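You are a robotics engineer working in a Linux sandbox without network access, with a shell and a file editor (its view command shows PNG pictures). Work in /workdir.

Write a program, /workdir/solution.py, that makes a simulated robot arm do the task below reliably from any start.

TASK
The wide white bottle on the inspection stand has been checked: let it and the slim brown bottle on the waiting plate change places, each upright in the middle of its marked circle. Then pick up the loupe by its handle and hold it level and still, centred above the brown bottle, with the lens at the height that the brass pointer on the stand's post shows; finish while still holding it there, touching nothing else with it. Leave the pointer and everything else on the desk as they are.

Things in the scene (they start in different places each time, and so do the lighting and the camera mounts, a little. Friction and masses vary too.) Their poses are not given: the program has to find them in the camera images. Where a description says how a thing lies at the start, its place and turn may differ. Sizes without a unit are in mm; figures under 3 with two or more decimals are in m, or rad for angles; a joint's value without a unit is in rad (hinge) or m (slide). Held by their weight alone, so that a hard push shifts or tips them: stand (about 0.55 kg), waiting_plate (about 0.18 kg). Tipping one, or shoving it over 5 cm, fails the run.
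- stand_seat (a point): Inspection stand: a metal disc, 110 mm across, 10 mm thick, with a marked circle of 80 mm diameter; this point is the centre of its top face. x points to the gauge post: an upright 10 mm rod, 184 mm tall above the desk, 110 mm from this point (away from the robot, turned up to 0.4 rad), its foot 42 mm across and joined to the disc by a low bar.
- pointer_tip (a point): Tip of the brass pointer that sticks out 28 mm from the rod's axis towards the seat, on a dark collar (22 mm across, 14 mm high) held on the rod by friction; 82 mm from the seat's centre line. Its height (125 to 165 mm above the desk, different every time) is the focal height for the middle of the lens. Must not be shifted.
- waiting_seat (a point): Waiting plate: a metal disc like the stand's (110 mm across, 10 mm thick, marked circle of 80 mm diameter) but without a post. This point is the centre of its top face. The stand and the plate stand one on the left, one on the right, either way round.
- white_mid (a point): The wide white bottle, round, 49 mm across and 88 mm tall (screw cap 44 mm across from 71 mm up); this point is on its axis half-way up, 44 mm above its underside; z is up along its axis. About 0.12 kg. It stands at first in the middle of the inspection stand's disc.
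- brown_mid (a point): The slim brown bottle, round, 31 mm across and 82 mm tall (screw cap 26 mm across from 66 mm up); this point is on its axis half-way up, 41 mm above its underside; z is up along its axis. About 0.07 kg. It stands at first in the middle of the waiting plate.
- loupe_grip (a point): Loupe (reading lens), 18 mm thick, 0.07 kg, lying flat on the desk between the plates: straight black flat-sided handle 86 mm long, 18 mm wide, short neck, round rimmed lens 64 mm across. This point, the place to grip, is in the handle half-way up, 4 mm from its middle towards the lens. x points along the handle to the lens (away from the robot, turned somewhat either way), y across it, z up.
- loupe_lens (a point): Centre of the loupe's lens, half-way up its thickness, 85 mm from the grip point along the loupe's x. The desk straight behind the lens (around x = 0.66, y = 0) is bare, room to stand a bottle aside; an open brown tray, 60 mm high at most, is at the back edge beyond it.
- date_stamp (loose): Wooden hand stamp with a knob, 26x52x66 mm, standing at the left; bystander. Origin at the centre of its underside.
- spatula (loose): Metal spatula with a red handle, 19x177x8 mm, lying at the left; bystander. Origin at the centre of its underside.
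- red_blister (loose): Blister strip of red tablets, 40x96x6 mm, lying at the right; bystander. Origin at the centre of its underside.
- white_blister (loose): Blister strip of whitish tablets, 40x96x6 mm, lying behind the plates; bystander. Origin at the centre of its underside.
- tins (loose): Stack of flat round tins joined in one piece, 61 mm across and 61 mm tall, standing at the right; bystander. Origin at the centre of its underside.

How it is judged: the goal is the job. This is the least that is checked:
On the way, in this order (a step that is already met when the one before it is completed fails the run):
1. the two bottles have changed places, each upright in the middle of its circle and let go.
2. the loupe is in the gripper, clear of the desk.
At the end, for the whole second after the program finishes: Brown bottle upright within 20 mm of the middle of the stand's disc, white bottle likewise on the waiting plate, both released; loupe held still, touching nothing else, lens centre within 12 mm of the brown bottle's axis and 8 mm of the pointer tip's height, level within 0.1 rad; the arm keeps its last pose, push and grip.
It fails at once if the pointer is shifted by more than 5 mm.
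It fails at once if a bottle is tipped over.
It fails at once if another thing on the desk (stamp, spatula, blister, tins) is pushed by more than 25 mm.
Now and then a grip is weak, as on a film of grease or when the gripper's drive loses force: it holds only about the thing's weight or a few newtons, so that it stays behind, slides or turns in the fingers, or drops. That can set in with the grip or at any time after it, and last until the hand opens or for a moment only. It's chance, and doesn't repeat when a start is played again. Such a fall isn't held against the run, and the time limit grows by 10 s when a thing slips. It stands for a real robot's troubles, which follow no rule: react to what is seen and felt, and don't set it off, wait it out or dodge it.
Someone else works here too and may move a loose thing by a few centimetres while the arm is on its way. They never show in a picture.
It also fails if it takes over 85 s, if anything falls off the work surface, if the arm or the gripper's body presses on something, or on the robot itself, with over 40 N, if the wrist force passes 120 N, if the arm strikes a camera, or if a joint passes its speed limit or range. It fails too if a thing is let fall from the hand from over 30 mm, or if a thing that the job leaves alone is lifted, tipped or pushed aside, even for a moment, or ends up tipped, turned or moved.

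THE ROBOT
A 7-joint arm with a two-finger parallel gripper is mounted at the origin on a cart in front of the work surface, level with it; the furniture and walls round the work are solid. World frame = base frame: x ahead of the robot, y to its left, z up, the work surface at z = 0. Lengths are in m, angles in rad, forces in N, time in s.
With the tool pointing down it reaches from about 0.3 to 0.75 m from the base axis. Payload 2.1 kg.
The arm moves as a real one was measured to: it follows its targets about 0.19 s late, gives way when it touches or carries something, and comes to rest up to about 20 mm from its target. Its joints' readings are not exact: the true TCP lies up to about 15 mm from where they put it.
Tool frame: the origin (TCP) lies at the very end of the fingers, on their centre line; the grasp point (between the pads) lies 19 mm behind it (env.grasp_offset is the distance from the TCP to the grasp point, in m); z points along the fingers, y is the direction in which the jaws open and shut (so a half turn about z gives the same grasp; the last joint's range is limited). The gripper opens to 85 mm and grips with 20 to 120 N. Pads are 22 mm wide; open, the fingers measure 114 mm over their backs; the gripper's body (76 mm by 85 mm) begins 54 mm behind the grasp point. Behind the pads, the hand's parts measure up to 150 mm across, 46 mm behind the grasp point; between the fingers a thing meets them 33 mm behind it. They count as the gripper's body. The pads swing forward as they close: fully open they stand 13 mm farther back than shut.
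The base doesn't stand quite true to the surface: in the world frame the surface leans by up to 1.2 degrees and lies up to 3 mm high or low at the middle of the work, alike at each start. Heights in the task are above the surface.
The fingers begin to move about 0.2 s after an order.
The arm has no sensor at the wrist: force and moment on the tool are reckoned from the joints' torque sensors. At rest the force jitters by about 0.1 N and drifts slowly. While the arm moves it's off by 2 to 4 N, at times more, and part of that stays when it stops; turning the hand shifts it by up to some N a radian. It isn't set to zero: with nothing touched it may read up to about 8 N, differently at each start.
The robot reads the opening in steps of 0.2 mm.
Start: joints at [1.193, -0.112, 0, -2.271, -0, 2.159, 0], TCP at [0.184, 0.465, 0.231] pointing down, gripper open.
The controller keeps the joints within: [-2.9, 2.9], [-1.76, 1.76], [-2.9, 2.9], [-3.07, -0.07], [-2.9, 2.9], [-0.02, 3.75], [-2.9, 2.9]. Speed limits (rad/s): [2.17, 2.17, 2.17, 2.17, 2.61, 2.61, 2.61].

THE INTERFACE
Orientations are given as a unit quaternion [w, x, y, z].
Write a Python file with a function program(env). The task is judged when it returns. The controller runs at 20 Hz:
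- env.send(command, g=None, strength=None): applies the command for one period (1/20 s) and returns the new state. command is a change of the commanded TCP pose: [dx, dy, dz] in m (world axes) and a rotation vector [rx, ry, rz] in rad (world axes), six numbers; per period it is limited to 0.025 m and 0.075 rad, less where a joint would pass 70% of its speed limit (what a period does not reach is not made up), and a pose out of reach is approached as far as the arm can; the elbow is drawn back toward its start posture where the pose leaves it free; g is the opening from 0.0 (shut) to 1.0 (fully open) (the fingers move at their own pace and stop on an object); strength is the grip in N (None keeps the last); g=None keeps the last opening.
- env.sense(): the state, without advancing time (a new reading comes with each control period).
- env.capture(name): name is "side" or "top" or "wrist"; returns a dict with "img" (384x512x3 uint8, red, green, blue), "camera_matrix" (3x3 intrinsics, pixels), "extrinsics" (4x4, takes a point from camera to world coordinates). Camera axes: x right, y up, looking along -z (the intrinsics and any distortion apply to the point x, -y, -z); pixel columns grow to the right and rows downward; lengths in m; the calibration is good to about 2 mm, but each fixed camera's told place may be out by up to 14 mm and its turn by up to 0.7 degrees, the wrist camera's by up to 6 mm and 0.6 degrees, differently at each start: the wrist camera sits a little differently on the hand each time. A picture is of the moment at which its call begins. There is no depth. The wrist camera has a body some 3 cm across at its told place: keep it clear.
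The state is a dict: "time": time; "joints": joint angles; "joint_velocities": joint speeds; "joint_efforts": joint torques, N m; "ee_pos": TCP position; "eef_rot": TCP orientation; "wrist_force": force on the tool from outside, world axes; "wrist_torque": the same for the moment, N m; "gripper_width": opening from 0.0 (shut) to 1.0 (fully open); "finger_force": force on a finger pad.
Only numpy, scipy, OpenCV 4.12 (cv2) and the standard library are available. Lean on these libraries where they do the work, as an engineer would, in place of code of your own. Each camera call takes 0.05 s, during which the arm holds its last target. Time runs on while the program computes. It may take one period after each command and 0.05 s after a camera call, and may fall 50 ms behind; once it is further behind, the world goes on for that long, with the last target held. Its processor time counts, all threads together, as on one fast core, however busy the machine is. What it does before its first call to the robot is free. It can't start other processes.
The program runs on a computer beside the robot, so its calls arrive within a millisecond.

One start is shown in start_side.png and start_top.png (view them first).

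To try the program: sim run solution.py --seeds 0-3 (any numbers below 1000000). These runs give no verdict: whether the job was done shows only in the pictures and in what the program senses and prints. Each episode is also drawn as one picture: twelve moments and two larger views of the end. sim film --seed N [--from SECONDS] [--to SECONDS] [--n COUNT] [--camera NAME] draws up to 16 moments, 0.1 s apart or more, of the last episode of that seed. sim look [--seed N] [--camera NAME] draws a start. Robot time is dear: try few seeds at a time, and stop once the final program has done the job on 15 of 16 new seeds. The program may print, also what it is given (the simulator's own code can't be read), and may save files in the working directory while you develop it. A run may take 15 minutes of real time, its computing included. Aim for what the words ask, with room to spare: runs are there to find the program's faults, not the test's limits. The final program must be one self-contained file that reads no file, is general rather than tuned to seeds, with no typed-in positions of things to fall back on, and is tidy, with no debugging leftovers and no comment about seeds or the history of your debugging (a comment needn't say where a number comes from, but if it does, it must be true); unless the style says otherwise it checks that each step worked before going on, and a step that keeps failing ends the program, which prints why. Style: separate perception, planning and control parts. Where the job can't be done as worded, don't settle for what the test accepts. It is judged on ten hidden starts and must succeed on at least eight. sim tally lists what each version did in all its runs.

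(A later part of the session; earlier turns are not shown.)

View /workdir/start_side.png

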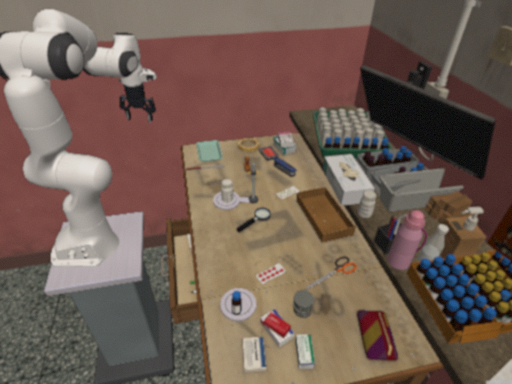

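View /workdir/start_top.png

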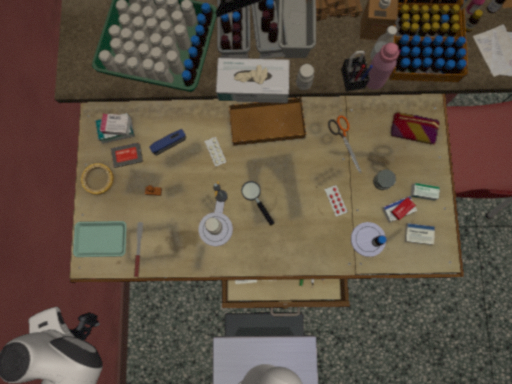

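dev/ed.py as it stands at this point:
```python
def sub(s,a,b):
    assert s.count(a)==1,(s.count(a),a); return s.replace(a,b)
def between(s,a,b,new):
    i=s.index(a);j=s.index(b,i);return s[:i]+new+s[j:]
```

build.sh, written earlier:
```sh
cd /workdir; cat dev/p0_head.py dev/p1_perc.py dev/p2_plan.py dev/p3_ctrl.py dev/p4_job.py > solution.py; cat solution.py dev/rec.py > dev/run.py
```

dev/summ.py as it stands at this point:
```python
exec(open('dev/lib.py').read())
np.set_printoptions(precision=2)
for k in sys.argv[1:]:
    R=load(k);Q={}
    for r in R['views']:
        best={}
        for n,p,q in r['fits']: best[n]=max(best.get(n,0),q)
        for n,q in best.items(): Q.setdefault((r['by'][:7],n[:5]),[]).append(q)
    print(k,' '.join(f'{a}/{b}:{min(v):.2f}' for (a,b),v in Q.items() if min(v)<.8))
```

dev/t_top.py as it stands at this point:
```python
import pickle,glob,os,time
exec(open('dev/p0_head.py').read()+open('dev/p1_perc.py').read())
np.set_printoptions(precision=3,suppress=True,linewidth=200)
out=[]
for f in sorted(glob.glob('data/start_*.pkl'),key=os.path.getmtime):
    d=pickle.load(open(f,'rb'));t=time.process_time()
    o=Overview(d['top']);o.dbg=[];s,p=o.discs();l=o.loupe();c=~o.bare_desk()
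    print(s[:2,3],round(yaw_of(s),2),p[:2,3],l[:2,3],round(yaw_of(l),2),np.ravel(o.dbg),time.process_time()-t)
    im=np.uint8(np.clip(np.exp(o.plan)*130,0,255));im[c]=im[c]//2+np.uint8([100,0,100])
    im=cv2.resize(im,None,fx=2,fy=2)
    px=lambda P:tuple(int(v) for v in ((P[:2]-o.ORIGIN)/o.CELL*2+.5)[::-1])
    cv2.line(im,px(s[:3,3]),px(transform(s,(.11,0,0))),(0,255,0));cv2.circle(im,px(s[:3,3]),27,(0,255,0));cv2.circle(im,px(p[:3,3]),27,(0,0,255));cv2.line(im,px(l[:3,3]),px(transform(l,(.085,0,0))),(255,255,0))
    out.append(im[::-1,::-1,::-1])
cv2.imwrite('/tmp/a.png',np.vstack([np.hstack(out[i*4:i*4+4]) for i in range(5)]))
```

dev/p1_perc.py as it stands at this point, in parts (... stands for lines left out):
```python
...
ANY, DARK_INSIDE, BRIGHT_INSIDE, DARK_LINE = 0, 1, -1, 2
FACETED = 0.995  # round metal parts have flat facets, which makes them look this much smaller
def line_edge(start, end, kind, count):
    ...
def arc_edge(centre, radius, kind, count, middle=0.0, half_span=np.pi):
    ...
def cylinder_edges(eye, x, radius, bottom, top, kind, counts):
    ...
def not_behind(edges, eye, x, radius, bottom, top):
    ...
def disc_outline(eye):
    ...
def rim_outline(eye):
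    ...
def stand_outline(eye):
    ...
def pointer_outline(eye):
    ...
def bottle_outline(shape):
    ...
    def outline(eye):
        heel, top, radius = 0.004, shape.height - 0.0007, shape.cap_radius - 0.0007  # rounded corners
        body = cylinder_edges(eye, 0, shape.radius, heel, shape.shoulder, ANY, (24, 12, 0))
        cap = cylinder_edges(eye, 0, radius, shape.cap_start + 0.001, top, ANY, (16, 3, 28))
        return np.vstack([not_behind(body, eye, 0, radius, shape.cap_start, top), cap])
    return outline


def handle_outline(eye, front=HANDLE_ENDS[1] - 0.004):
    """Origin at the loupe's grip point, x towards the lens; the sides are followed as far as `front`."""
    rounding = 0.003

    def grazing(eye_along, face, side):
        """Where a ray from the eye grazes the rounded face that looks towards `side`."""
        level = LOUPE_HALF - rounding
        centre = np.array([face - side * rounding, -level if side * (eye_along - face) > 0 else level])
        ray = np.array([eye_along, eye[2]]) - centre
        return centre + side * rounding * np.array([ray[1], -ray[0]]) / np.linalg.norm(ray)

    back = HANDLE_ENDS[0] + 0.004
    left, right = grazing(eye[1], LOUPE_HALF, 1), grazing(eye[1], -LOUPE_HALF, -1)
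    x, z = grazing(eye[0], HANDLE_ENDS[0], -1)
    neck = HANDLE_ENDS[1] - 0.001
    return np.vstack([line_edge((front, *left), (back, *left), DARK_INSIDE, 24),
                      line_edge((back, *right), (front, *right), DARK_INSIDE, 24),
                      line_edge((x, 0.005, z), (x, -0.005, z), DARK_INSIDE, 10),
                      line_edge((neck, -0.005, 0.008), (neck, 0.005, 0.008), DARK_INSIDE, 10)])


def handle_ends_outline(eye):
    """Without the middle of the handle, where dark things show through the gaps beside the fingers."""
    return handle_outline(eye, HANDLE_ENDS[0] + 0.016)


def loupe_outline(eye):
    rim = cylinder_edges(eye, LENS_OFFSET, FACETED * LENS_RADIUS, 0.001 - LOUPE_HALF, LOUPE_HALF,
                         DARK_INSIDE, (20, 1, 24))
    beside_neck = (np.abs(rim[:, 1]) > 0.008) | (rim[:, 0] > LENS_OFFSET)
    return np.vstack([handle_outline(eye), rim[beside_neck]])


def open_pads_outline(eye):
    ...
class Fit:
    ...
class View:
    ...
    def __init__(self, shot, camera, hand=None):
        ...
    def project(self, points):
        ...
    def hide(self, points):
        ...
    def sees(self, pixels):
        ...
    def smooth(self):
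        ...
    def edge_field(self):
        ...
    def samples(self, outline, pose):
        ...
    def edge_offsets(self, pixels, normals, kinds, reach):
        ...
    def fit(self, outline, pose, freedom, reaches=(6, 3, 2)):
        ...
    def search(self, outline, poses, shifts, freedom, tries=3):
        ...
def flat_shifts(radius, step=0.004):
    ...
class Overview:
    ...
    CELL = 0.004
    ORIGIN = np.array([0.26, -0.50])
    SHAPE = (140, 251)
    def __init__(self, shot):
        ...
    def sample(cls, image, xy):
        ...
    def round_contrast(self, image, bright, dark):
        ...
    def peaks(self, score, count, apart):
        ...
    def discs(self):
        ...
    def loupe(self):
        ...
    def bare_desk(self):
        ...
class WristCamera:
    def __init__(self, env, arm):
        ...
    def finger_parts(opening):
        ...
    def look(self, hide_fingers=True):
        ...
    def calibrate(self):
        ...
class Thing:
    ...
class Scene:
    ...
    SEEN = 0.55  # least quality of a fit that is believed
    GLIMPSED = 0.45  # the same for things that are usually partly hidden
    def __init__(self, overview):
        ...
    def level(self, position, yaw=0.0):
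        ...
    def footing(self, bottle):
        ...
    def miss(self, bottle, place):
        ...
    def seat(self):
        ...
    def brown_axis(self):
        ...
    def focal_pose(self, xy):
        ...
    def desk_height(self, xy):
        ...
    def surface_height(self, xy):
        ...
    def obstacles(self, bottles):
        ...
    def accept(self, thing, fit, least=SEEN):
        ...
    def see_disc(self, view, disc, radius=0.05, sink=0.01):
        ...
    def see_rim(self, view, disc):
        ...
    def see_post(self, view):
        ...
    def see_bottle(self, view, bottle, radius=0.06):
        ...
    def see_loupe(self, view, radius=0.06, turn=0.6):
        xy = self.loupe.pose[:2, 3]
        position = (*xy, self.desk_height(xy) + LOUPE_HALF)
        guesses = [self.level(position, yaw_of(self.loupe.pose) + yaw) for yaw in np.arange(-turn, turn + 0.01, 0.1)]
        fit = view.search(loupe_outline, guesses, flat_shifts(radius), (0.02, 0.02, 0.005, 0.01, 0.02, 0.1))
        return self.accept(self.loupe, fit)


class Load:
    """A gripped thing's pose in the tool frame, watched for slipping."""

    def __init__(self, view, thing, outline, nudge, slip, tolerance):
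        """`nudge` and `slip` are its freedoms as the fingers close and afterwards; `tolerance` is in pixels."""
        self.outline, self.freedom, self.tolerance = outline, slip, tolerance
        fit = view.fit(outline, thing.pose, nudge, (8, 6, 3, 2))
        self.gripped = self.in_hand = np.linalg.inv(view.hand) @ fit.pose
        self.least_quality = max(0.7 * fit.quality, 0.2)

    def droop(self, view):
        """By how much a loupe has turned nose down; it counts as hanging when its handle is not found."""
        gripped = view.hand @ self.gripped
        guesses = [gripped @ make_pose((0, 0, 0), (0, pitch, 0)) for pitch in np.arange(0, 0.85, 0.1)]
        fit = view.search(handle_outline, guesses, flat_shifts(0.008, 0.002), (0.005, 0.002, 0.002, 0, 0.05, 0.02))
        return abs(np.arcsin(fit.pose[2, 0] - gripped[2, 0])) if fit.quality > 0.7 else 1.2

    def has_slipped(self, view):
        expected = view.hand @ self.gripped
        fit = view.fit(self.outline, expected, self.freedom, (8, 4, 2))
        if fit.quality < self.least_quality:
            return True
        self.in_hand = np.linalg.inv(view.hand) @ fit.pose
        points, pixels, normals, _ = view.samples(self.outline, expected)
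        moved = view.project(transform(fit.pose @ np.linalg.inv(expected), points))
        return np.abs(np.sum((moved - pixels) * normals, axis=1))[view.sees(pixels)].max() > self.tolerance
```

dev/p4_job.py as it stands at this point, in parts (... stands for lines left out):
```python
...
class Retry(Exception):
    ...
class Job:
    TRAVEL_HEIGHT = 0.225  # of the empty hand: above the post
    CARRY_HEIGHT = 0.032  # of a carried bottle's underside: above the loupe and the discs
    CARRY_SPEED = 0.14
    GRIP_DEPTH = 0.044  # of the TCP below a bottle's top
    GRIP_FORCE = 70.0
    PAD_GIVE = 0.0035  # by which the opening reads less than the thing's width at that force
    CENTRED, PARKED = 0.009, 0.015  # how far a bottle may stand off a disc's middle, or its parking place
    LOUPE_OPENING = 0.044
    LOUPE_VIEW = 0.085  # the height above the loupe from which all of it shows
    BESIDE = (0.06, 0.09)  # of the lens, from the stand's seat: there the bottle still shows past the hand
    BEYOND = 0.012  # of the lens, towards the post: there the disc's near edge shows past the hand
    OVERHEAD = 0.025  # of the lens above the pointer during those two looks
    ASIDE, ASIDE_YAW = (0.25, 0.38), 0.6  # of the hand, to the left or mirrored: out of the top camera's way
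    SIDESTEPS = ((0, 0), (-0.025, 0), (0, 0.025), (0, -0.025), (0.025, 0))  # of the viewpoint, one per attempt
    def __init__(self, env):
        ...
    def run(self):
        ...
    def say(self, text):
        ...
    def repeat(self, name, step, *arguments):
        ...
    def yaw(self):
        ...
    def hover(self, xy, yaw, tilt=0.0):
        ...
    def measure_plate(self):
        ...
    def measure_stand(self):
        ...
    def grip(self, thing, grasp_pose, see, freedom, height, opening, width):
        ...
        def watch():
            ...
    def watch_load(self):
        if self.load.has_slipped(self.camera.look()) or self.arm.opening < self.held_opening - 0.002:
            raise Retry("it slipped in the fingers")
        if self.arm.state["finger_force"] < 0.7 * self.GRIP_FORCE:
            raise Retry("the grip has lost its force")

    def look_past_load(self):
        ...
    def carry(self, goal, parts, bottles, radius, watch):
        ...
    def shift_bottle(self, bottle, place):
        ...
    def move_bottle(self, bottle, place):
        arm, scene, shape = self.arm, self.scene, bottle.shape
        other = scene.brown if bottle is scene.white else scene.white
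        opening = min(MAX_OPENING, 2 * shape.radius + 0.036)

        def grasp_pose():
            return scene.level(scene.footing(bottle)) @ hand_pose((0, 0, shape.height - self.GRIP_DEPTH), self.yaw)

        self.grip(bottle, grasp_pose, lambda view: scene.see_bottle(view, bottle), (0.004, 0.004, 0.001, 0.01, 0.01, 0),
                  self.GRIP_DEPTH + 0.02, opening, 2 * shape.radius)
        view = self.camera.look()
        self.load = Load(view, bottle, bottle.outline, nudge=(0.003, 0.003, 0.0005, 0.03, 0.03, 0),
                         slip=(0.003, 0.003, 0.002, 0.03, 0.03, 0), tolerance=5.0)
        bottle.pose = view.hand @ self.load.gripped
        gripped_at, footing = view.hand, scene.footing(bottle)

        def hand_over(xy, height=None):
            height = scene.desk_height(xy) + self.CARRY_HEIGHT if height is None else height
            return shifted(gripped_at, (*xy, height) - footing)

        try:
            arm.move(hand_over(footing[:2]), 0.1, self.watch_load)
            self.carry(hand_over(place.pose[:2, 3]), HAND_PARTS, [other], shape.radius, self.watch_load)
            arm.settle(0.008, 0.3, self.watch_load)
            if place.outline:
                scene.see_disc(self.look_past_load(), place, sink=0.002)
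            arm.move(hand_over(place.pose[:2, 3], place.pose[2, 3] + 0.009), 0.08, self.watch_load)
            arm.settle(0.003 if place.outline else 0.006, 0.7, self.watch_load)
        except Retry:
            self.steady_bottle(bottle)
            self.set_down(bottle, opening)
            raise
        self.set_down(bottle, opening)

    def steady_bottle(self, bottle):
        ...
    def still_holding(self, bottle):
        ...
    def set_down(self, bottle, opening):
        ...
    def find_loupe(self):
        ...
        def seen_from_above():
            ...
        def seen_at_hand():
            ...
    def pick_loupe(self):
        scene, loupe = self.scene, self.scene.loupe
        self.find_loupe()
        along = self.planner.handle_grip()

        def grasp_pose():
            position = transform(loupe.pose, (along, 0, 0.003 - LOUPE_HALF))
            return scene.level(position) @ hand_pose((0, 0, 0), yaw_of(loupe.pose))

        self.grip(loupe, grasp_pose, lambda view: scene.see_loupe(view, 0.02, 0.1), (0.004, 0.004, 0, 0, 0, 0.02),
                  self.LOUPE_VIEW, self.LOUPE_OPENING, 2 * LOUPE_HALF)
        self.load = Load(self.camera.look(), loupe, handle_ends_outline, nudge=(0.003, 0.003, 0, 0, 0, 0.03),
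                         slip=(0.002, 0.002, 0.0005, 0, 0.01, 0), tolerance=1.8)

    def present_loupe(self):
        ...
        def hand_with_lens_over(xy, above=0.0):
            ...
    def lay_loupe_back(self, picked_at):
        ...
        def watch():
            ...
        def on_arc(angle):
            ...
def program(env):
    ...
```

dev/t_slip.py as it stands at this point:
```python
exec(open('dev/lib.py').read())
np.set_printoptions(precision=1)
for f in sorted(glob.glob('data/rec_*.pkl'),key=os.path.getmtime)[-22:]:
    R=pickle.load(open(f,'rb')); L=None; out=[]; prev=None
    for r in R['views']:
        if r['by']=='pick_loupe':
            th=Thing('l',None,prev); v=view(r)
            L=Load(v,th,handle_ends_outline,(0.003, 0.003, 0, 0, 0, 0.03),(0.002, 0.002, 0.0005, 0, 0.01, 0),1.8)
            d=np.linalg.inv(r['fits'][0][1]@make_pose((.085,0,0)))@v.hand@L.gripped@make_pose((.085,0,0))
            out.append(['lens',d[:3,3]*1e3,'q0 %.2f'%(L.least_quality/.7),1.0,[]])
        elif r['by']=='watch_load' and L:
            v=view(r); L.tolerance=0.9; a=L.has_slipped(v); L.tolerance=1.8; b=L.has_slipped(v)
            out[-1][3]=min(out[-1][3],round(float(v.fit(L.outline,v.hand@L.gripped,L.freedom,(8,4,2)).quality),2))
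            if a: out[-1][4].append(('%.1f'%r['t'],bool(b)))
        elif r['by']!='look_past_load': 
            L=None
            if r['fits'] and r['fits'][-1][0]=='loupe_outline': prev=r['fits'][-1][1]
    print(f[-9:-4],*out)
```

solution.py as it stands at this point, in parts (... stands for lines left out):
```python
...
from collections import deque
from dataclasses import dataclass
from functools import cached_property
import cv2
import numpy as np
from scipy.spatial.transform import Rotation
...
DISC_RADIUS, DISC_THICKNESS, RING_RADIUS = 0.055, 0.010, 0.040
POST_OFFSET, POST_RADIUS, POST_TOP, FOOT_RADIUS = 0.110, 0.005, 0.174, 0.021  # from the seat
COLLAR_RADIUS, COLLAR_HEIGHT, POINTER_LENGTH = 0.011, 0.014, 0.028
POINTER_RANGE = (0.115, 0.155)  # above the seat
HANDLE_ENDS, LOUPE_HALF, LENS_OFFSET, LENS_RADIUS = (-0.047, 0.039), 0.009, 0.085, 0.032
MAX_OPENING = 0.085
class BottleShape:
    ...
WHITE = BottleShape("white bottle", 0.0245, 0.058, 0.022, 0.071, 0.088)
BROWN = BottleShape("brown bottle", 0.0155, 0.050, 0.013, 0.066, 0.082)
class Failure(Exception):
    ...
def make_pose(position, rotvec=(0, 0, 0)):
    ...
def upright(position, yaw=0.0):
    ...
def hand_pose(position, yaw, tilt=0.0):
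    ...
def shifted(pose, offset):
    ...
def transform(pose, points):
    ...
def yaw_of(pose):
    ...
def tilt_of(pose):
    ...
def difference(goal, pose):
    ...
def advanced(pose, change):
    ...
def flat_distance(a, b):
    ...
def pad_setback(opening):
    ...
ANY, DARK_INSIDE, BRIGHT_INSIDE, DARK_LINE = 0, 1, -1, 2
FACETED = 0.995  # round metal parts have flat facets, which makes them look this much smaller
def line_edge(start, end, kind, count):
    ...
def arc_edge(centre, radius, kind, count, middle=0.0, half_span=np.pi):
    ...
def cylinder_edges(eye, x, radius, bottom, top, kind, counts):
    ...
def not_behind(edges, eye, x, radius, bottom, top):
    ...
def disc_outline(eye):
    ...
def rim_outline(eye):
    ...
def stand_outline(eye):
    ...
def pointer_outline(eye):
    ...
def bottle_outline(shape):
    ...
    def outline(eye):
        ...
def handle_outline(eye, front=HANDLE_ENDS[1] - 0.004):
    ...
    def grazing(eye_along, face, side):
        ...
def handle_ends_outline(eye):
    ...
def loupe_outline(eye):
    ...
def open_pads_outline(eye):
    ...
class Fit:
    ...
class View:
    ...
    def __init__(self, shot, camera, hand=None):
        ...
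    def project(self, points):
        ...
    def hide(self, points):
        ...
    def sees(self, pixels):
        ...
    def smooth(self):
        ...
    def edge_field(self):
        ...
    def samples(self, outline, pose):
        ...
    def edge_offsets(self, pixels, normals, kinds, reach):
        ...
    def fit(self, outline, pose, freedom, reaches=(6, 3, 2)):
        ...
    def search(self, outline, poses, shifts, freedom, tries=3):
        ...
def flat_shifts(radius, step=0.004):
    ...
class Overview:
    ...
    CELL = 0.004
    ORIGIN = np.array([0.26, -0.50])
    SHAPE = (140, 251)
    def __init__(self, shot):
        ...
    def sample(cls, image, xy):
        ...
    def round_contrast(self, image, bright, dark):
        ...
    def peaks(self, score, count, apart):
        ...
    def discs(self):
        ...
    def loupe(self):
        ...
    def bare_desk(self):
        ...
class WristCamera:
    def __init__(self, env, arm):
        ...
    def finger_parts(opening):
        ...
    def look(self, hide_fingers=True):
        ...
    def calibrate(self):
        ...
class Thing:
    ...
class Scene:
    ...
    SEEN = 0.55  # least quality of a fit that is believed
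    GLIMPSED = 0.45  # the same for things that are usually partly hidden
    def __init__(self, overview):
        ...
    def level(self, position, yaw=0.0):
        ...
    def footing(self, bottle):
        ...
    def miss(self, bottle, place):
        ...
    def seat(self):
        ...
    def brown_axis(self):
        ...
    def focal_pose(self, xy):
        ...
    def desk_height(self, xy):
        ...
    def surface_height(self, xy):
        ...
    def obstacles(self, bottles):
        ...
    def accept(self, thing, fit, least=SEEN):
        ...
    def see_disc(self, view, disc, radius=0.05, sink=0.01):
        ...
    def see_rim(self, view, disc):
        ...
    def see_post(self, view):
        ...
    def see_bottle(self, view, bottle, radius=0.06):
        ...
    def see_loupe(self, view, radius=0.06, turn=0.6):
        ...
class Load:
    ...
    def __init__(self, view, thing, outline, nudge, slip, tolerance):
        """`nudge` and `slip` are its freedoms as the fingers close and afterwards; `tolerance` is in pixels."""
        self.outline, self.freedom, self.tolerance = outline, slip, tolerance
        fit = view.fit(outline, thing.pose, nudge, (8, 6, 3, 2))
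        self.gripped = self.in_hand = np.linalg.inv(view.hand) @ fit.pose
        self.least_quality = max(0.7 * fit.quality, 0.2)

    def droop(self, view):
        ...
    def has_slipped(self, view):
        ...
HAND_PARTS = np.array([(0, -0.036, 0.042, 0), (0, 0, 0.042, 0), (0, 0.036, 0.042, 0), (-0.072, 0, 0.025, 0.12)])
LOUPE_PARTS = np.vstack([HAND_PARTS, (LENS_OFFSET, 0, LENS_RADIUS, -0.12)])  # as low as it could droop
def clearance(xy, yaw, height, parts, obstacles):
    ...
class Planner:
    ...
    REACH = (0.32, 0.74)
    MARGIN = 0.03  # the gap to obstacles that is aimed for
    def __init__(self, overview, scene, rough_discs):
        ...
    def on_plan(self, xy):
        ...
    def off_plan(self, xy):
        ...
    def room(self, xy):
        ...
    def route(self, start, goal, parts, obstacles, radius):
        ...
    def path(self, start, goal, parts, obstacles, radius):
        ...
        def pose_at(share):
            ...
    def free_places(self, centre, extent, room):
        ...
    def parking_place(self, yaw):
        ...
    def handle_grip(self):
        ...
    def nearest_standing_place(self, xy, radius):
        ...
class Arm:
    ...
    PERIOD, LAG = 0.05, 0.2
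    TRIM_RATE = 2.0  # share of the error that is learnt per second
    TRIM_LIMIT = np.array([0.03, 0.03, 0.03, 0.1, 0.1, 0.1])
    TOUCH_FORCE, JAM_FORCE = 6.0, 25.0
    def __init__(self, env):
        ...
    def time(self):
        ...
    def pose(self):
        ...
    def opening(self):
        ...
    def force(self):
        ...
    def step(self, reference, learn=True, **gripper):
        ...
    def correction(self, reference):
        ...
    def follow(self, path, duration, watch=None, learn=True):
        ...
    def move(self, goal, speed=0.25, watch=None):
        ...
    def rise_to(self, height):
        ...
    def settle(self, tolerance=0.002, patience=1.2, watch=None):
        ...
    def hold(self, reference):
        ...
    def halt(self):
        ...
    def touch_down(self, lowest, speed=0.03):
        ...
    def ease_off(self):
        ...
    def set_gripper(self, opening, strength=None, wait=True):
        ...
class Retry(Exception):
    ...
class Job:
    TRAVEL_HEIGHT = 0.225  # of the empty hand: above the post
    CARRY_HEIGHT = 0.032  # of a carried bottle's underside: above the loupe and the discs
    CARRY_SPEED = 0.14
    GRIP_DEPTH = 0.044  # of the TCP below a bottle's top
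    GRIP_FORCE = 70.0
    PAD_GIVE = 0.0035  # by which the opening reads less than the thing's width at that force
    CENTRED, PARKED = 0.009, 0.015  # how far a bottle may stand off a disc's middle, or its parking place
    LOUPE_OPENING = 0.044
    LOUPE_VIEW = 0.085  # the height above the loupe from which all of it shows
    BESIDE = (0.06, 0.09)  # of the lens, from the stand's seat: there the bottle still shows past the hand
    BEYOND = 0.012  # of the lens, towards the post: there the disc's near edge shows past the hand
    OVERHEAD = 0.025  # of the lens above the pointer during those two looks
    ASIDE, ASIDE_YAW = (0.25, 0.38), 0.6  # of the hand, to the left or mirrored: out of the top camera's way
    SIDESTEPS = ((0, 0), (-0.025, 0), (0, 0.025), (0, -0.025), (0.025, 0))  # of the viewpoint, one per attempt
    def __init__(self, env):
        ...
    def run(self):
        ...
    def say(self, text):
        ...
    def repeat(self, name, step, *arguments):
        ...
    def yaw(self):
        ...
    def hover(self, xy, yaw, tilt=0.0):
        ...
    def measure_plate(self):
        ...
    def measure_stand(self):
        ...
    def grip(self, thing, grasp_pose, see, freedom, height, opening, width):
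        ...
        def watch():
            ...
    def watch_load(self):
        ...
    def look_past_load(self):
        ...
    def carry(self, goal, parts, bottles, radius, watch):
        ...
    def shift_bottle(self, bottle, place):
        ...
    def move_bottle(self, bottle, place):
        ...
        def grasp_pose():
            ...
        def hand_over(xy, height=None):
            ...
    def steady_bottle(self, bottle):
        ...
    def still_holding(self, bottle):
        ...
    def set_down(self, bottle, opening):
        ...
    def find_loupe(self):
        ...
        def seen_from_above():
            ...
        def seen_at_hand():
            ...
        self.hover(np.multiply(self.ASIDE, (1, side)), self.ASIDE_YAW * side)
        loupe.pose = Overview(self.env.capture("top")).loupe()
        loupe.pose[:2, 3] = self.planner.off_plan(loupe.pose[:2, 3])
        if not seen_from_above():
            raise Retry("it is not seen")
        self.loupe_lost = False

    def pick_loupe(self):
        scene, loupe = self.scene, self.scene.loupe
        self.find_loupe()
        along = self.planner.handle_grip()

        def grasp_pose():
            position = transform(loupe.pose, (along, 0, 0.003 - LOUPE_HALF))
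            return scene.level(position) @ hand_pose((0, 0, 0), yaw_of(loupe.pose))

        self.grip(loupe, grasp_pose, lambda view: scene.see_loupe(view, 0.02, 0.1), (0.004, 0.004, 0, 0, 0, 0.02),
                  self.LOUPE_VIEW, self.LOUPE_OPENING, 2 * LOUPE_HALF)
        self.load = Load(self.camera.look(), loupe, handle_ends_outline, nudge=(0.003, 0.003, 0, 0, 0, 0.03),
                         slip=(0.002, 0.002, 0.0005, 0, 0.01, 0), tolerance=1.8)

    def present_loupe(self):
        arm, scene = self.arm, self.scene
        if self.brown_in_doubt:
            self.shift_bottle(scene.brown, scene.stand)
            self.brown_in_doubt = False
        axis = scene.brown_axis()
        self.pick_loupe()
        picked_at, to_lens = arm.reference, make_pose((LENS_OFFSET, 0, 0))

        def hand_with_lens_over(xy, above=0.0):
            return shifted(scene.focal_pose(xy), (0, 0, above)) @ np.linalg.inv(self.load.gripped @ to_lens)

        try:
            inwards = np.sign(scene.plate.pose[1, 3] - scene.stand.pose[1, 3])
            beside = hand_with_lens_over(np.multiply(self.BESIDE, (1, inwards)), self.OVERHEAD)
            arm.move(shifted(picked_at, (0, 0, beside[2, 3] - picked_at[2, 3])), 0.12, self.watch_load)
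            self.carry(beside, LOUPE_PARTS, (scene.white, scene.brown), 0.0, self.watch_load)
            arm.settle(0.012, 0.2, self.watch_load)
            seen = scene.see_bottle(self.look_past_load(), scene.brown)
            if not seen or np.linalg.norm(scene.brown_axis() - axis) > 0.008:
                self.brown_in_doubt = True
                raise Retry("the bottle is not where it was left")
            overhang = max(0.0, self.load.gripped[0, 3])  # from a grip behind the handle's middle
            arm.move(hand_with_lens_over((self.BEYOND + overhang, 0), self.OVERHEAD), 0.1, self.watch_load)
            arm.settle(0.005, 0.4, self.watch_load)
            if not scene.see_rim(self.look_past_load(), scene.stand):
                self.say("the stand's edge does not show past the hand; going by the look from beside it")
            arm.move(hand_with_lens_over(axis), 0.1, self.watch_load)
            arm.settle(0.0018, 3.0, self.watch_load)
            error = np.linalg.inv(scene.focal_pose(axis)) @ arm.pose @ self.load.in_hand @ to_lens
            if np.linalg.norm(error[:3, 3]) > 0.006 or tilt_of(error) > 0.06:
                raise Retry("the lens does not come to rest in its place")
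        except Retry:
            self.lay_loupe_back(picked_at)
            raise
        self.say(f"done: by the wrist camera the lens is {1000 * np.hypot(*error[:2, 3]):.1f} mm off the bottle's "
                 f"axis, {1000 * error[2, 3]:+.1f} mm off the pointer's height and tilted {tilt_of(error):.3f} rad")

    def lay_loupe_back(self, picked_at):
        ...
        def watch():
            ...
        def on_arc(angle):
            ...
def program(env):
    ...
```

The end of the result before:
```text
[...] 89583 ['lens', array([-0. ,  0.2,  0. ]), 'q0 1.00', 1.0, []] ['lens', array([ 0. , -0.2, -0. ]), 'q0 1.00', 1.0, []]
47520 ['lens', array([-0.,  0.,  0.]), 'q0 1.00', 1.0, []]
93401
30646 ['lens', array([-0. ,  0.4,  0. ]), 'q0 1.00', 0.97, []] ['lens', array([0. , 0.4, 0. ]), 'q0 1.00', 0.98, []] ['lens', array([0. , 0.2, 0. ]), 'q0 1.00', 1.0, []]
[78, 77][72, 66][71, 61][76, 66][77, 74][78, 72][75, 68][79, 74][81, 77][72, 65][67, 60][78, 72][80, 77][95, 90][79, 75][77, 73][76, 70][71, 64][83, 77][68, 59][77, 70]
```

```bash
cd /workdir && python3 - <<'E'
exec(open('dev/lib.py').read())
I=[]
for k,ts in ((23854,(66.53,68,71.8)),(90524,(None,52.5))):
    R=load(k)
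    for t in ts:
        r=at(R,t) if t else [r for r in R['views'] if r['by']=='pick_loupe'][0]
        v=view(r)
        if r['by']=='pick_loupe':
            prev=[q for q in R['views'] if q['t']<r['t'] and q['fits']][-1]['fits'][-1][1]
            print(k,(np.linalg.inv(v.hand)@prev)[:3,3]*1e3,rv(np.linalg.inv(v.hand)@prev)*1e3)
            L=Load(v,Thing('l',None,prev),handle_ends_outline,(0.003, 0.003, 0, 0, 0, 0.03),(0.002, 0.002, 0.0005, 0, 0.01, 0),1.8); p=v.hand@L.gripped
        else: L.has_slipped(v); p=v.hand@L.in_hand
        h=np.linalg.inv(v.hand)@p; print(r['t'],h[:3,3]*1e3,h[:3,0]*1e3,h[:3,1]*1e3)
        I.append(draw(v,[(handle_ends_outline,p)],4)[520:,840:1240].copy())
sheet(I,5)
E
```

View /tmp/a.png

```text
23854 [-1.8 -0.6 -5.6] [-3132.5    -4.     16.5]
66.525 [-0.6 -0.1 -5.6] [999.9  -2.1 -10.6] [   -2.2 -1000.     -9. ]
68.025 [-0.6 -0.1 -6. ] [999.8  -2.  -20.5] [   -2.2 -1000.     -9. ]
71.775 [-0.6 -0.1 -6. ] [999.8  -2.  -20.5] [   -2.2 -1000.     -9. ]
90524 [-0.3 -0.6 -5.1] [-3139.8     1.4     5.9]
48.2167 [ 0.6 -0.2 -5.1] [1000.    -6.1   -3.8] [   -6.1 -1000.     -1.8]
52.5 [ 0.7 -0.1 -5.6] [999.9  -6.1 -11.5] [   -6.1 -1000.     -1.8]
```

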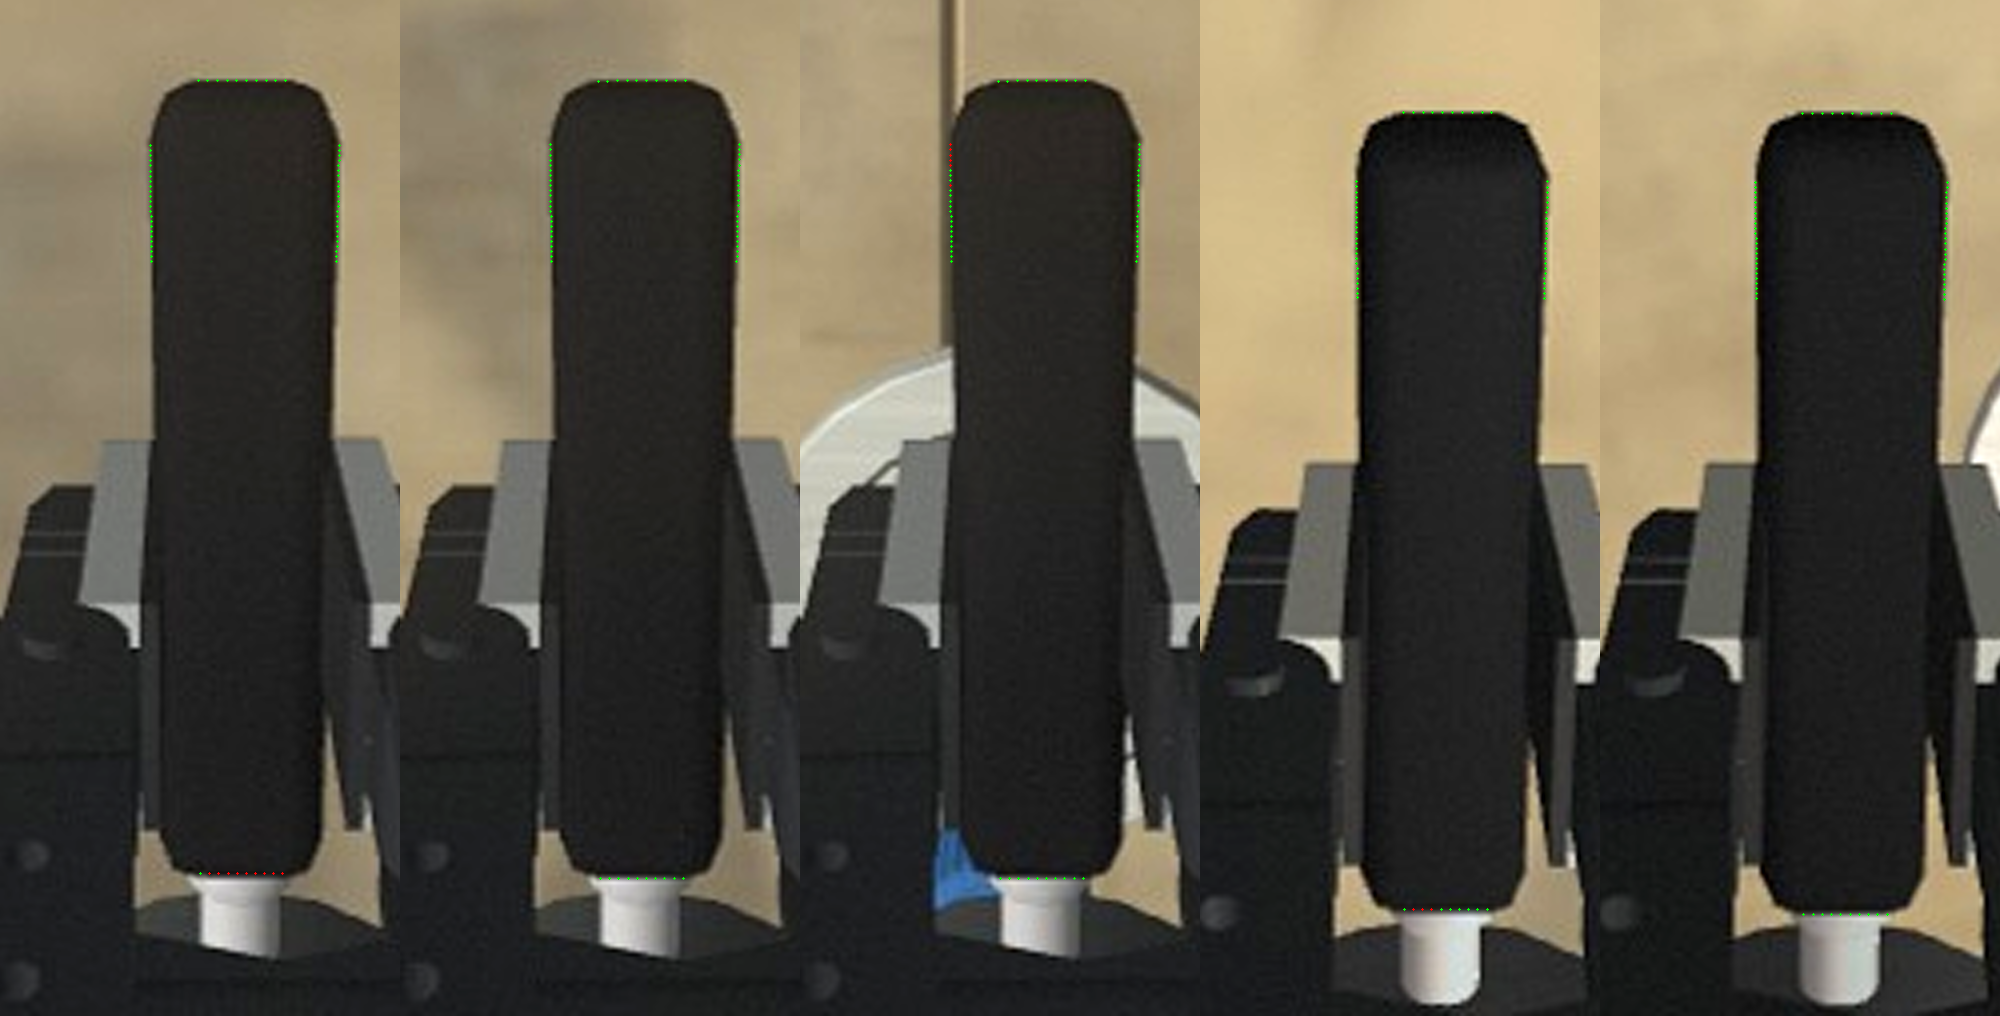

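```bash
cd /workdir && python3 - <<'E'
import sys; sys.path.insert(0,'dev')
from ed import *
s=open('dev/p1_perc.py').read()
s=between(s,"def handle_outline(","def loupe_outline(",'''def handle_grazing(eye_along, eye_height, face, side):
    """Where a ray from the eye grazes the handle's rounded face that looks towards `side`."""
    rounding = 0.003
    level = LOUPE_HALF - rounding
    centre = np.array([face - side * rounding, -level if side * (eye_along - face) > 0 else level])
    ray = np.array([eye_along, eye_height]) - centre
    return centre + side * rounding * np.array([ray[1], -ray[0]]) / np.linalg.norm(ray)


def handle_ends_outline(eye, count=20):
    """Origin at the loupe's grip point, x towards the lens. These two edges tell of sliding and drooping."""
    x, z = handle_grazing(eye[0], eye[2], HANDLE_ENDS[0], -1)
    neck = HANDLE_ENDS[1] - 0.001
    return np.vstack([line_edge((x, 0.005, z), (x, -0.005, z), DARK_INSIDE, count),
                      line_edge((neck, -0.005, 0.008), (neck, 0.005, 0.008), DARK_INSIDE, count)])


def handle_outline(eye):
    back, front = HANDLE_ENDS[0] + 0.004, HANDLE_ENDS[1] - 0.004
    left, right = (handle_grazing(eye[1], eye[2], side * LOUPE_HALF, side) for side in (1, -1))
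    return np.vstack([line_edge((front, *left), (back, *left), DARK_INSIDE, 24),
                      line_edge((back, *right), (front, *right), DARK_INSIDE, 24),
                      handle_ends_outline(eye, 10)])


''')
i=s.index("class Load:")
s=s[:i]+'''class Load:
    """A gripped thing's pose in the tool frame, watched for slipping."""

    def __init__(self, view, thing, outline, nudge, watched, slip, tolerance):
        """The outline is fitted once, with the freedom `nudge` that the closing fingers leave it.

        From then on the `watched` edges are followed with the freedom `slip`, and may move by `tolerance` pixels.
        """
        self.outline, self.watched, self.freedom, self.tolerance = outline, watched, slip, tolerance
        pose = view.fit(outline, thing.pose, nudge, (8, 6, 3, 2)).pose
        first = view.fit(watched, pose, slip, (8, 4, 2))
        self.gripped = self.in_hand = np.linalg.inv(view.hand) @ pose
        self.baseline = np.linalg.inv(view.hand) @ first.pose
        self.least_quality = max(0.7 * first.quality, 0.2)

    def droop(self, view):
        """By how much a loupe has turned nose down; it counts as hanging when its handle is not found."""
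        gripped = view.hand @ self.gripped
        guesses = [gripped @ make_pose((0, 0, 0), (0, pitch, 0)) for pitch in np.arange(0, 0.85, 0.1)]
        fit = view.search(self.outline, guesses, flat_shifts(0.008, 0.002), (0.005, 0.002, 0.002, 0, 0.05, 0.02))
        return abs(np.arcsin(fit.pose[2, 0] - gripped[2, 0])) if fit.quality > 0.7 else 1.2

    def has_slipped(self, view):
        expected = view.hand @ self.baseline
        fit = view.fit(self.watched, expected, self.freedom, (8, 4, 2))
        if fit.quality < self.least_quality:
            return True
        motion = fit.pose @ np.linalg.inv(expected)
        self.in_hand = np.linalg.inv(view.hand) @ motion @ view.hand @ self.gripped
        points, pixels, normals, _ = view.samples(self.watched, expected)
        moved = view.project(transform(motion, points))
        return np.abs(np.sum((moved - pixels) * normals, axis=1))[view.sees(pixels)].max() > self.tolerance


'''
open('dev/p1_perc.py','w').write(s)
s=open('dev/p4_job.py').read()
s=sub(s,"""loupe, handle_ends_outline, nudge=(0.003, 0.003, 0, 0, 0, 0.03),
                         slip=(0.002, 0.002, 0.0005, 0, 0.01, 0), tolerance=1.8)""","""loupe, handle_outline, nudge=(0.003, 0.003, 0, 0, 0, 0.03),
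                         watched=handle_ends_outline, slip=(0.002, 0, 0.0005, 0, 0.02, 0), tolerance=1.8)""")
s=sub(s,"                         slip=(0.003, 0.003, 0.002,","                         watched=bottle.outline, slip=(0.003, 0.003, 0.002,")
s=sub(s,"""        if self.load.has_slipped(self.camera.look()) or self.arm.opening < self.held_opening - 0.002:
""","""        seen_twice = self.load.has_slipped(self.camera.look()) and self.load.has_slipped(self.camera.look())
        if seen_twice or self.arm.opening < self.held_opening - 0.002:
""")
open('dev/p4_job.py','w').write(s)
E
sh dev/build.sh; cat > dev/t_slip.py <<'E'
exec(open('dev/lib.py').read())
np.set_printoptions(precision=1)
for f in sorted(glob.glob('data/rec_*.pkl'),key=os.path.getmtime)[-22:]:
    R=pickle.load(open(f,'rb')); L=None; out=[]; prev=None
    for r in R['views']:
        if r['by']=='pick_loupe':
            th=Thing('l',None,prev); v=view(r)
            L=Load(v,th,handle_outline,(0.003, 0.003, 0, 0, 0, 0.03),handle_ends_outline,(0.002, 0, 0.0005, 0, 0.02, 0),1.8)
            out.append(['q0 %.2f'%(L.least_quality/.7),1.0,0,[]])
        elif r['by']=='watch_load' and L:
            v=view(r); L.tolerance=0.6; a=L.has_slipped(v); L.tolerance=1.8; b=L.has_slipped(v)
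            o=out[-1]; o[1]=min(o[1],round(float(v.fit(L.watched,v.hand@L.baseline,L.freedom,(8,4,2)).quality),2))
            o[2]=max(o[2],round(float(1e3*np.linalg.norm(transform(np.linalg.inv(L.gripped)@L.in_hand,(.085,0,0))-(.085,0,0))),1))
            if a: o[3].append(('%.1f'%r['t'],bool(b)))
        elif r['by']!='look_past_load': 
            L=None
            if r['fits'] and r['fits'][-1][0]=='loupe_outline': prev=r['fits'][-1][1]
    print(f[-9:-4],*out)
E
python3 dev/t_slip.py; cat dev/inject.py dev/faults.json
```

```text
51819 ['q0 1.00', 1.0, 0.1, []]
02742 ['q0 1.00', 0.68, 0.3, [('56.3', True)]]
08445 ['q0 1.00', 1.0, 0, []]
51108 ['q0 1.00', 1.0, 0.3, []]
09174 ['q0 1.00', 1.0, 0.3, []]
27206 ['q0 1.00', 1.0, 0.2, []]
30914 ['q0 1.00', 1.0, 0.1, []]
68661 ['q0 1.00', 1.0, 0.6, []] ['q0 1.00', 1.0, 0.4, []]
24879 ['q0 1.00', 1.0, 0.2, []]
83948 ['q0 1.00', 1.0, 0.2, []]
04495 ['q0 1.00', 1.0, 0.4, []]
53734 ['q0 1.00', 1.0, 0.3, []] ['q0 1.00', 1.0, 0.2, []]
88639 ['q0 1.00', 0.88, 4.6, [('55.6', True)]] ['q0 1.00', 1.0, 0.2, []]
08759 ['q0 1.00', 1.0, 0.7, []] ['q0 1.00', 1.0, 0.1, []]
29338 ['q0 1.00', 1.0, 0.3, []]
90524 ['q0 1.00', 1.0, 0.5, []]
54530 ['q0 1.00', 1.0, 0.2, []] ['q0 1.00', 1.0, 0.4, []]
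23854 ['q0 1.00', 1.0, 0.2, []] ['q0 1.00', 1.0, 0.1, []]
89583 ['q0 1.00', 1.0, 0.4, []] ['q0 1.00', 1.0, 0.3, []]
47520 ['q0 1.00', 1.0, 0.1, []]
93401
30646 ['q0 1.00', 1.0, 0, []] ['q0 1.00', 1.0, 0, []] ['q0 1.00', 1.0, 0.1, []]


# development only: loosen the fingers for a moment to exercise the recovery paths
import json
_rec_program = program
def program(env):
    class Env:
        def __init__(s): s.t0=None; s.left=None; s.grips=0; s.held=False; s.plan=None
        def sense(s): return env.sense()
        def capture(s,n):
            c=env.capture(n)
            if n=='top' and s.plan is None: s.plan=json.load(open('dev/faults.json'))['%05d'%(int(c['extrinsics'][0,3]*1e7)%100000)]
            return c
        def send(s,c,g=None,strength=None):
            st=env.sense()
            if g==0.0: s.t0=st['time']; s.grips+=1; s.held=True
            elif g is not None: s.held=False
            if s.plan and s.held and abs(st['gripper_width']*85-s.plan[0][0])<4 and st['time']-s.t0>s.plan[0][1]:
                _,_,w,d=s.plan.pop(0); g=w/85; s.left=st['time']+d; print('INJECT',round(st['time'],2),w,d)
            elif s.left and st['time']>s.left: s.left=None; g=0.0 if s.held else g
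            return env.send(c,g=g,strength=strength)
    _rec_program(Env())
{"53734":[[45,2.8,49.5,0.1],[16,2.8,18.0,0.15]],"88639":[[27,2.8,34,0.4],[16,1.5,30,0.3]],"08759":[[16,5.0,17.9,0.2]]}
```

```bash
cd /workdir && python3 - <<'E'
exec(open('dev/lib.py').read())
R=load('02742'); I=[]
for r in R['views']:
    if r['by']=='pick_loupe':
        L=Load(view(r),Thing('l',None,prev),handle_outline,(0.003, 0.003, 0, 0, 0, 0.03),handle_ends_outline,(0.002, 0, 0.0005, 0, 0.02, 0),1.8)
    elif r['fits'] and r['fits'][-1][0]=='loupe_outline': prev=r['fits'][-1][1]
    if 56.05<r['t']<56.6 and r['by']=='watch_load':
        v=view(r); f=v.fit(L.watched,v.hand@L.baseline,L.freedom,(8,4,2)); print(r['t'],f.quality)
        I.append(draw(v,[(handle_ends_outline,f.pose)],4)[420:,840:1240].copy())
sheet(I,5)
E
```

View /tmp/a.png

```text
56.0917 1.0
56.1917 1.0
56.2917 0.675
56.3917 0.825
56.4917 0.85
```

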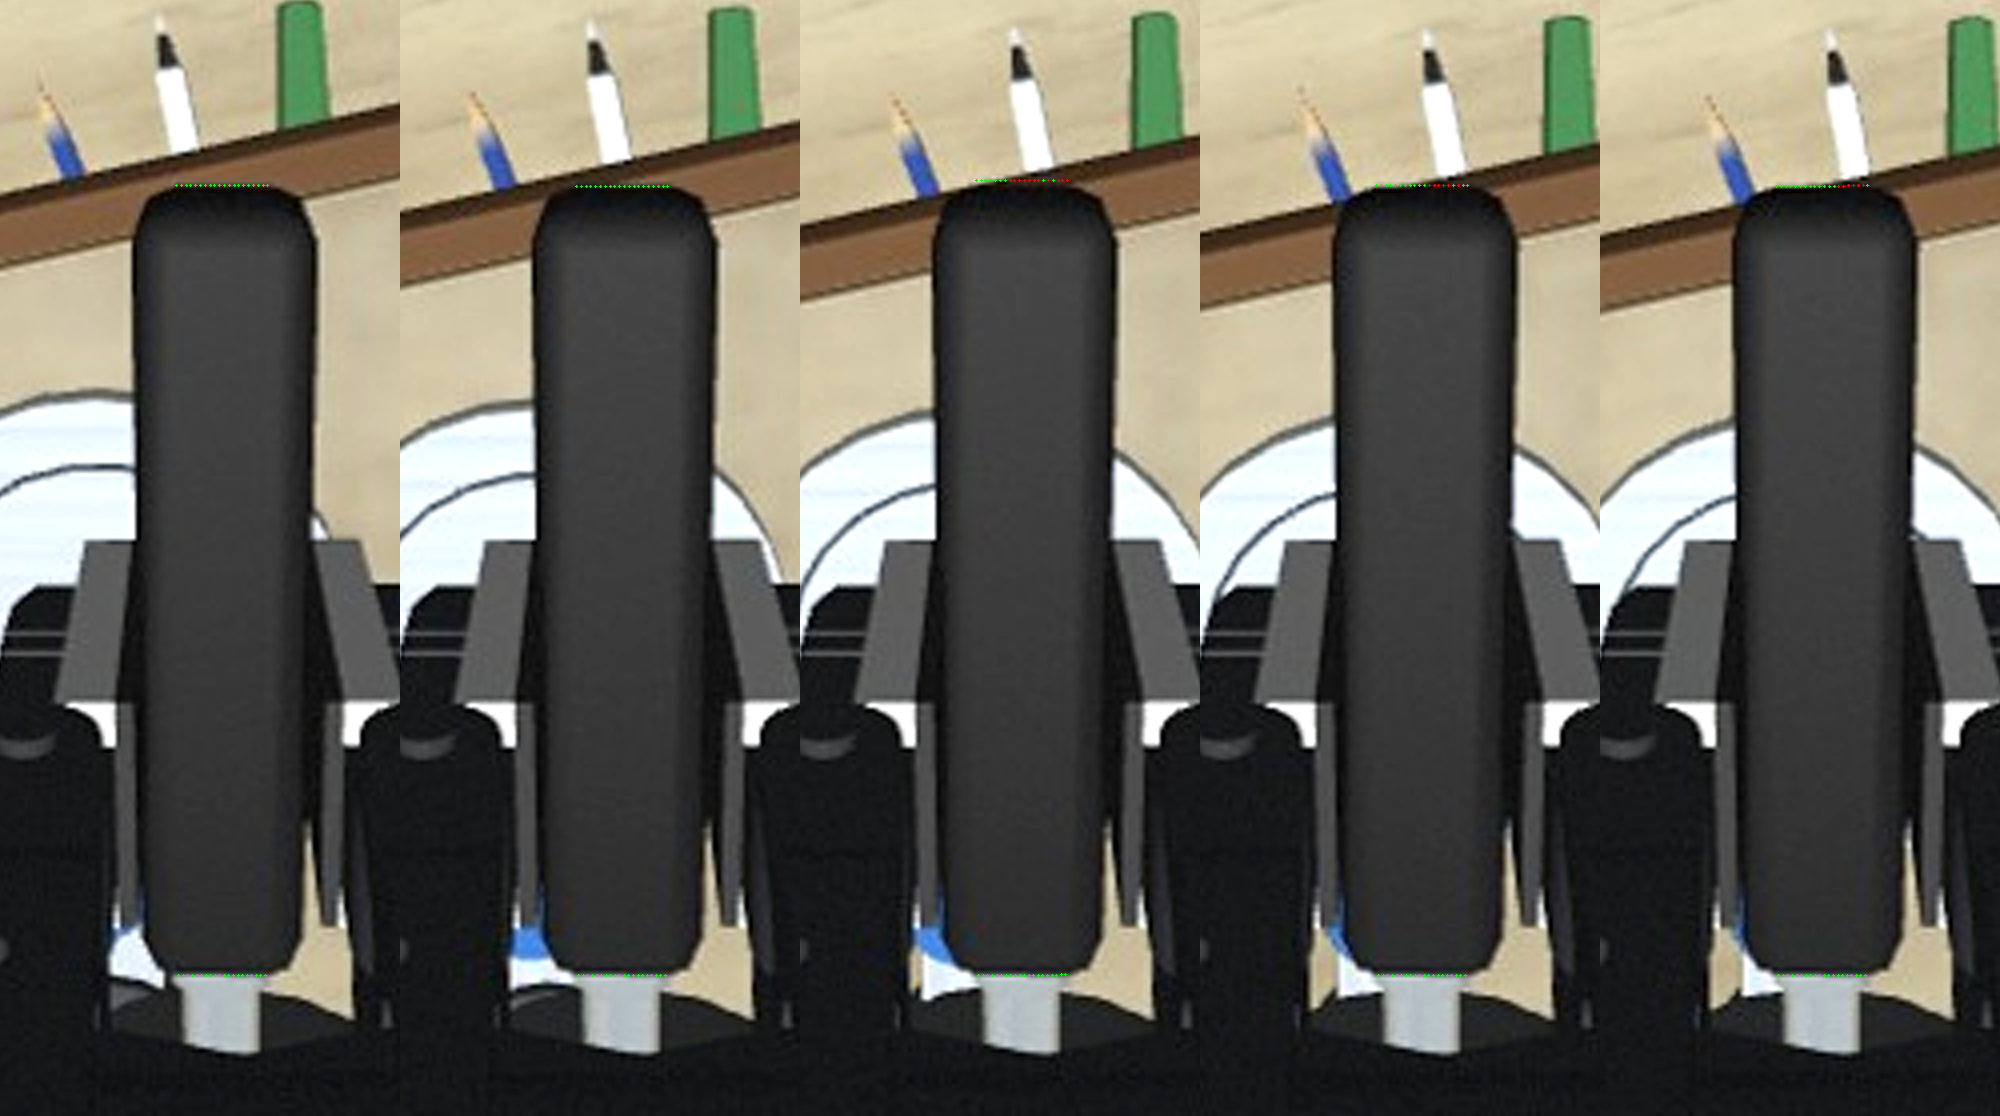

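```bash
cd /workdir && python3 - <<'E'
import sys; sys.path.insert(0,'dev')
from ed import *
s=open('dev/p1_perc.py').read()
s=between(s,"def handle_ends_outline(","def handle_outline(",'''def neck_outline(eye):
    """The black handle's end against the bright neck. Origin at the loupe's grip point, x towards the lens."""
    x = HANDLE_ENDS[1] - 0.001
    return line_edge((x, -0.005, 0.008), (x, 0.005, 0.008), DARK_INSIDE, 20)


def tail_outline(eye):
    x, z = handle_grazing(eye[0], eye[2], HANDLE_ENDS[0], -1)
    return line_edge((x, 0.005, z), (x, -0.005, z), DARK_INSIDE, 20)


''')
s=sub(s,"handle_ends_outline(eye, 10)])","tail_outline(eye)[::2], neck_outline(eye)[::2]])")
s=sub(s,"""        From then on the `watched` edges are followed with the freedom `slip`, and may move by `tolerance` pixels.
""","""        From then on, the first of the `watched` outlines that shows clearly is followed with the freedom
        `slip`, and may move by `tolerance` pixels.
""")
s=sub(s,"self.outline, self.watched, self.freedom, self.tolerance = outline, watched, slip, tolerance","self.outline, self.freedom, self.tolerance = outline, slip, tolerance")
s=sub(s,"""        first = view.fit(watched, pose, slip, (8, 4, 2))
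""","""        for self.watched in watched:
            first = view.fit(self.watched, pose, slip, (8, 4, 2))
            if first.quality > 0.9:
                break
""")
open('dev/p1_perc.py','w').write(s)
s=open('dev/p4_job.py').read()
s=sub(s,"watched=handle_ends_outline,","watched=[neck_outline, tail_outline],")
s=sub(s,"watched=bottle.outline,","watched=[bottle.outline],")
open('dev/p4_job.py','w').write(s)
E
sh dev/build.sh; awk 'length>120' solution.py; sed -i "s/,handle_ends_outline,/,[neck_outline,tail_outline],/; s/'q0 %.2f'%/L.watched.__name__[:4]+' %.2f'%/" dev/t_slip.py; python3 dev/t_slip.py
cat > dev/faults.json <<'E'
{"30646":[],"93401":[[16,4.2,17.9,0.2]],"02742":[]}
E
sim run dev/run_inj.py --seeds 205,208 | grep -v drawn;  python3 dev/valid.py 93401 30646
```

```text
51819 ['neck 1.00', 1.0, 0, []]
02742 ['neck 1.00', 1.0, 0.1, []]
08445 ['neck 1.00', 1.0, 0, []]
51108 ['neck 1.00', 1.0, 0, []]
09174 ['neck 1.00', 1.0, 0.1, []]
27206 ['neck 1.00', 1.0, 0, []]
30914 ['neck 1.00', 1.0, 0.1, []]
68661 ['neck 1.00', 1.0, 0.2, []] ['neck 1.00', 1.0, 0.1, []]
24879 ['neck 1.00', 1.0, 0.1, []]
83948 ['neck 1.00', 1.0, 0.1, []]
04495 ['neck 1.00', 1.0, 0.1, []]
53734 ['neck 1.00', 1.0, 0, []] ['neck 1.00', 1.0, 0.1, []]
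88639 ['neck 1.00', 0.75, 1.5, [('55.6', True)]] ['neck 1.00', 1.0, 0.1, []]
08759 ['neck 1.00', 1.0, 0.3, []] ['neck 1.00', 1.0, 0, []]
29338 ['neck 1.00', 1.0, 0.1, []]
90524 ['neck 1.00', 1.0, 0.2, []]
54530 ['neck 1.00', 1.0, 0.1, []] ['neck 1.00', 1.0, 0.1, []]
23854 ['neck 1.00', 1.0, 0, []] ['neck 1.00', 1.0, 0.1, []]
89583 ['neck 1.00', 1.0, 0.2, []] ['neck 1.00', 1.0, 0.1, []]
47520 ['neck 1.00', 1.0, 0, []]
93401
30646 ['tail 1.00', 1.0, 0, []] ['tail 1.00', 1.0, 0, []] ['neck 1.00', 1.0, 0, []]
seed 205: ran (65.08 s, 0.53 s of it while the program computed)
  peaks (forces smoothed over 0.04 s; joint_speed as a share of its limit): {'wrist_N': 42.9, 'joint_speed': 0.45}; upsets: ['loupe was moved 21 mm at 9.0 s']
  printed:
      5.0 s  the pointer is 135.1 mm above the desk
     18.6 s  the white bottle stands on the parking place, 1.9 mm from the middle
     32.7 s  the brown bottle stands on the stand, 3.7 mm from the middle
     40.4 s  moving the white bottle to the waiting plate: the grip has lost its force
     47.6 s  the white bottle stands on the waiting plate, 1.8 mm from the middle
    INJECT 57.33 17.9 0.2
    Stopped: the hand ran into something
    rec 93401
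seed 208: ran (58.12 s, 0.12 s of it while the program computed)
  peaks (forces smoothed over 0.04 s; joint_speed as a share of its limit): {'wrist_N': 9.7, 'joint_speed': 0.45}
  printed:
      4.8 s  the pointer is 134.3 mm above the desk
     16.3 s  the white bottle stands on the parking place, 5.0 mm from the middle
     30.2 s  the brown bottle stands on the stand, 3.8 mm from the middle
     42.6 s  the white bottle stands on the waiting plate, 2.7 mm from the middle
     56.5 s  done: by the wrist camera the lens is 0.9 mm off the bottle's axis, +0.6 mm off the pointer's height and tilted 0.006 rad
    rec 30646
2 run
93401 side lens-want [-7.   0.  -8.9] q0.17 (collar [1.6 0.  1.2]) top lens-want [ 4.8 -6.3  0. ] q0.12 (collar [-0.1 -1.4  0. ]) 
30646 side lens-want [ 1.5  0.  -0.1] q1.00 (collar [-0.8  0.  -2.9]) top lens-want [ 1.9 -2.   0. ] q0.60 (collar [-1.9 -1.9  0. ])
```

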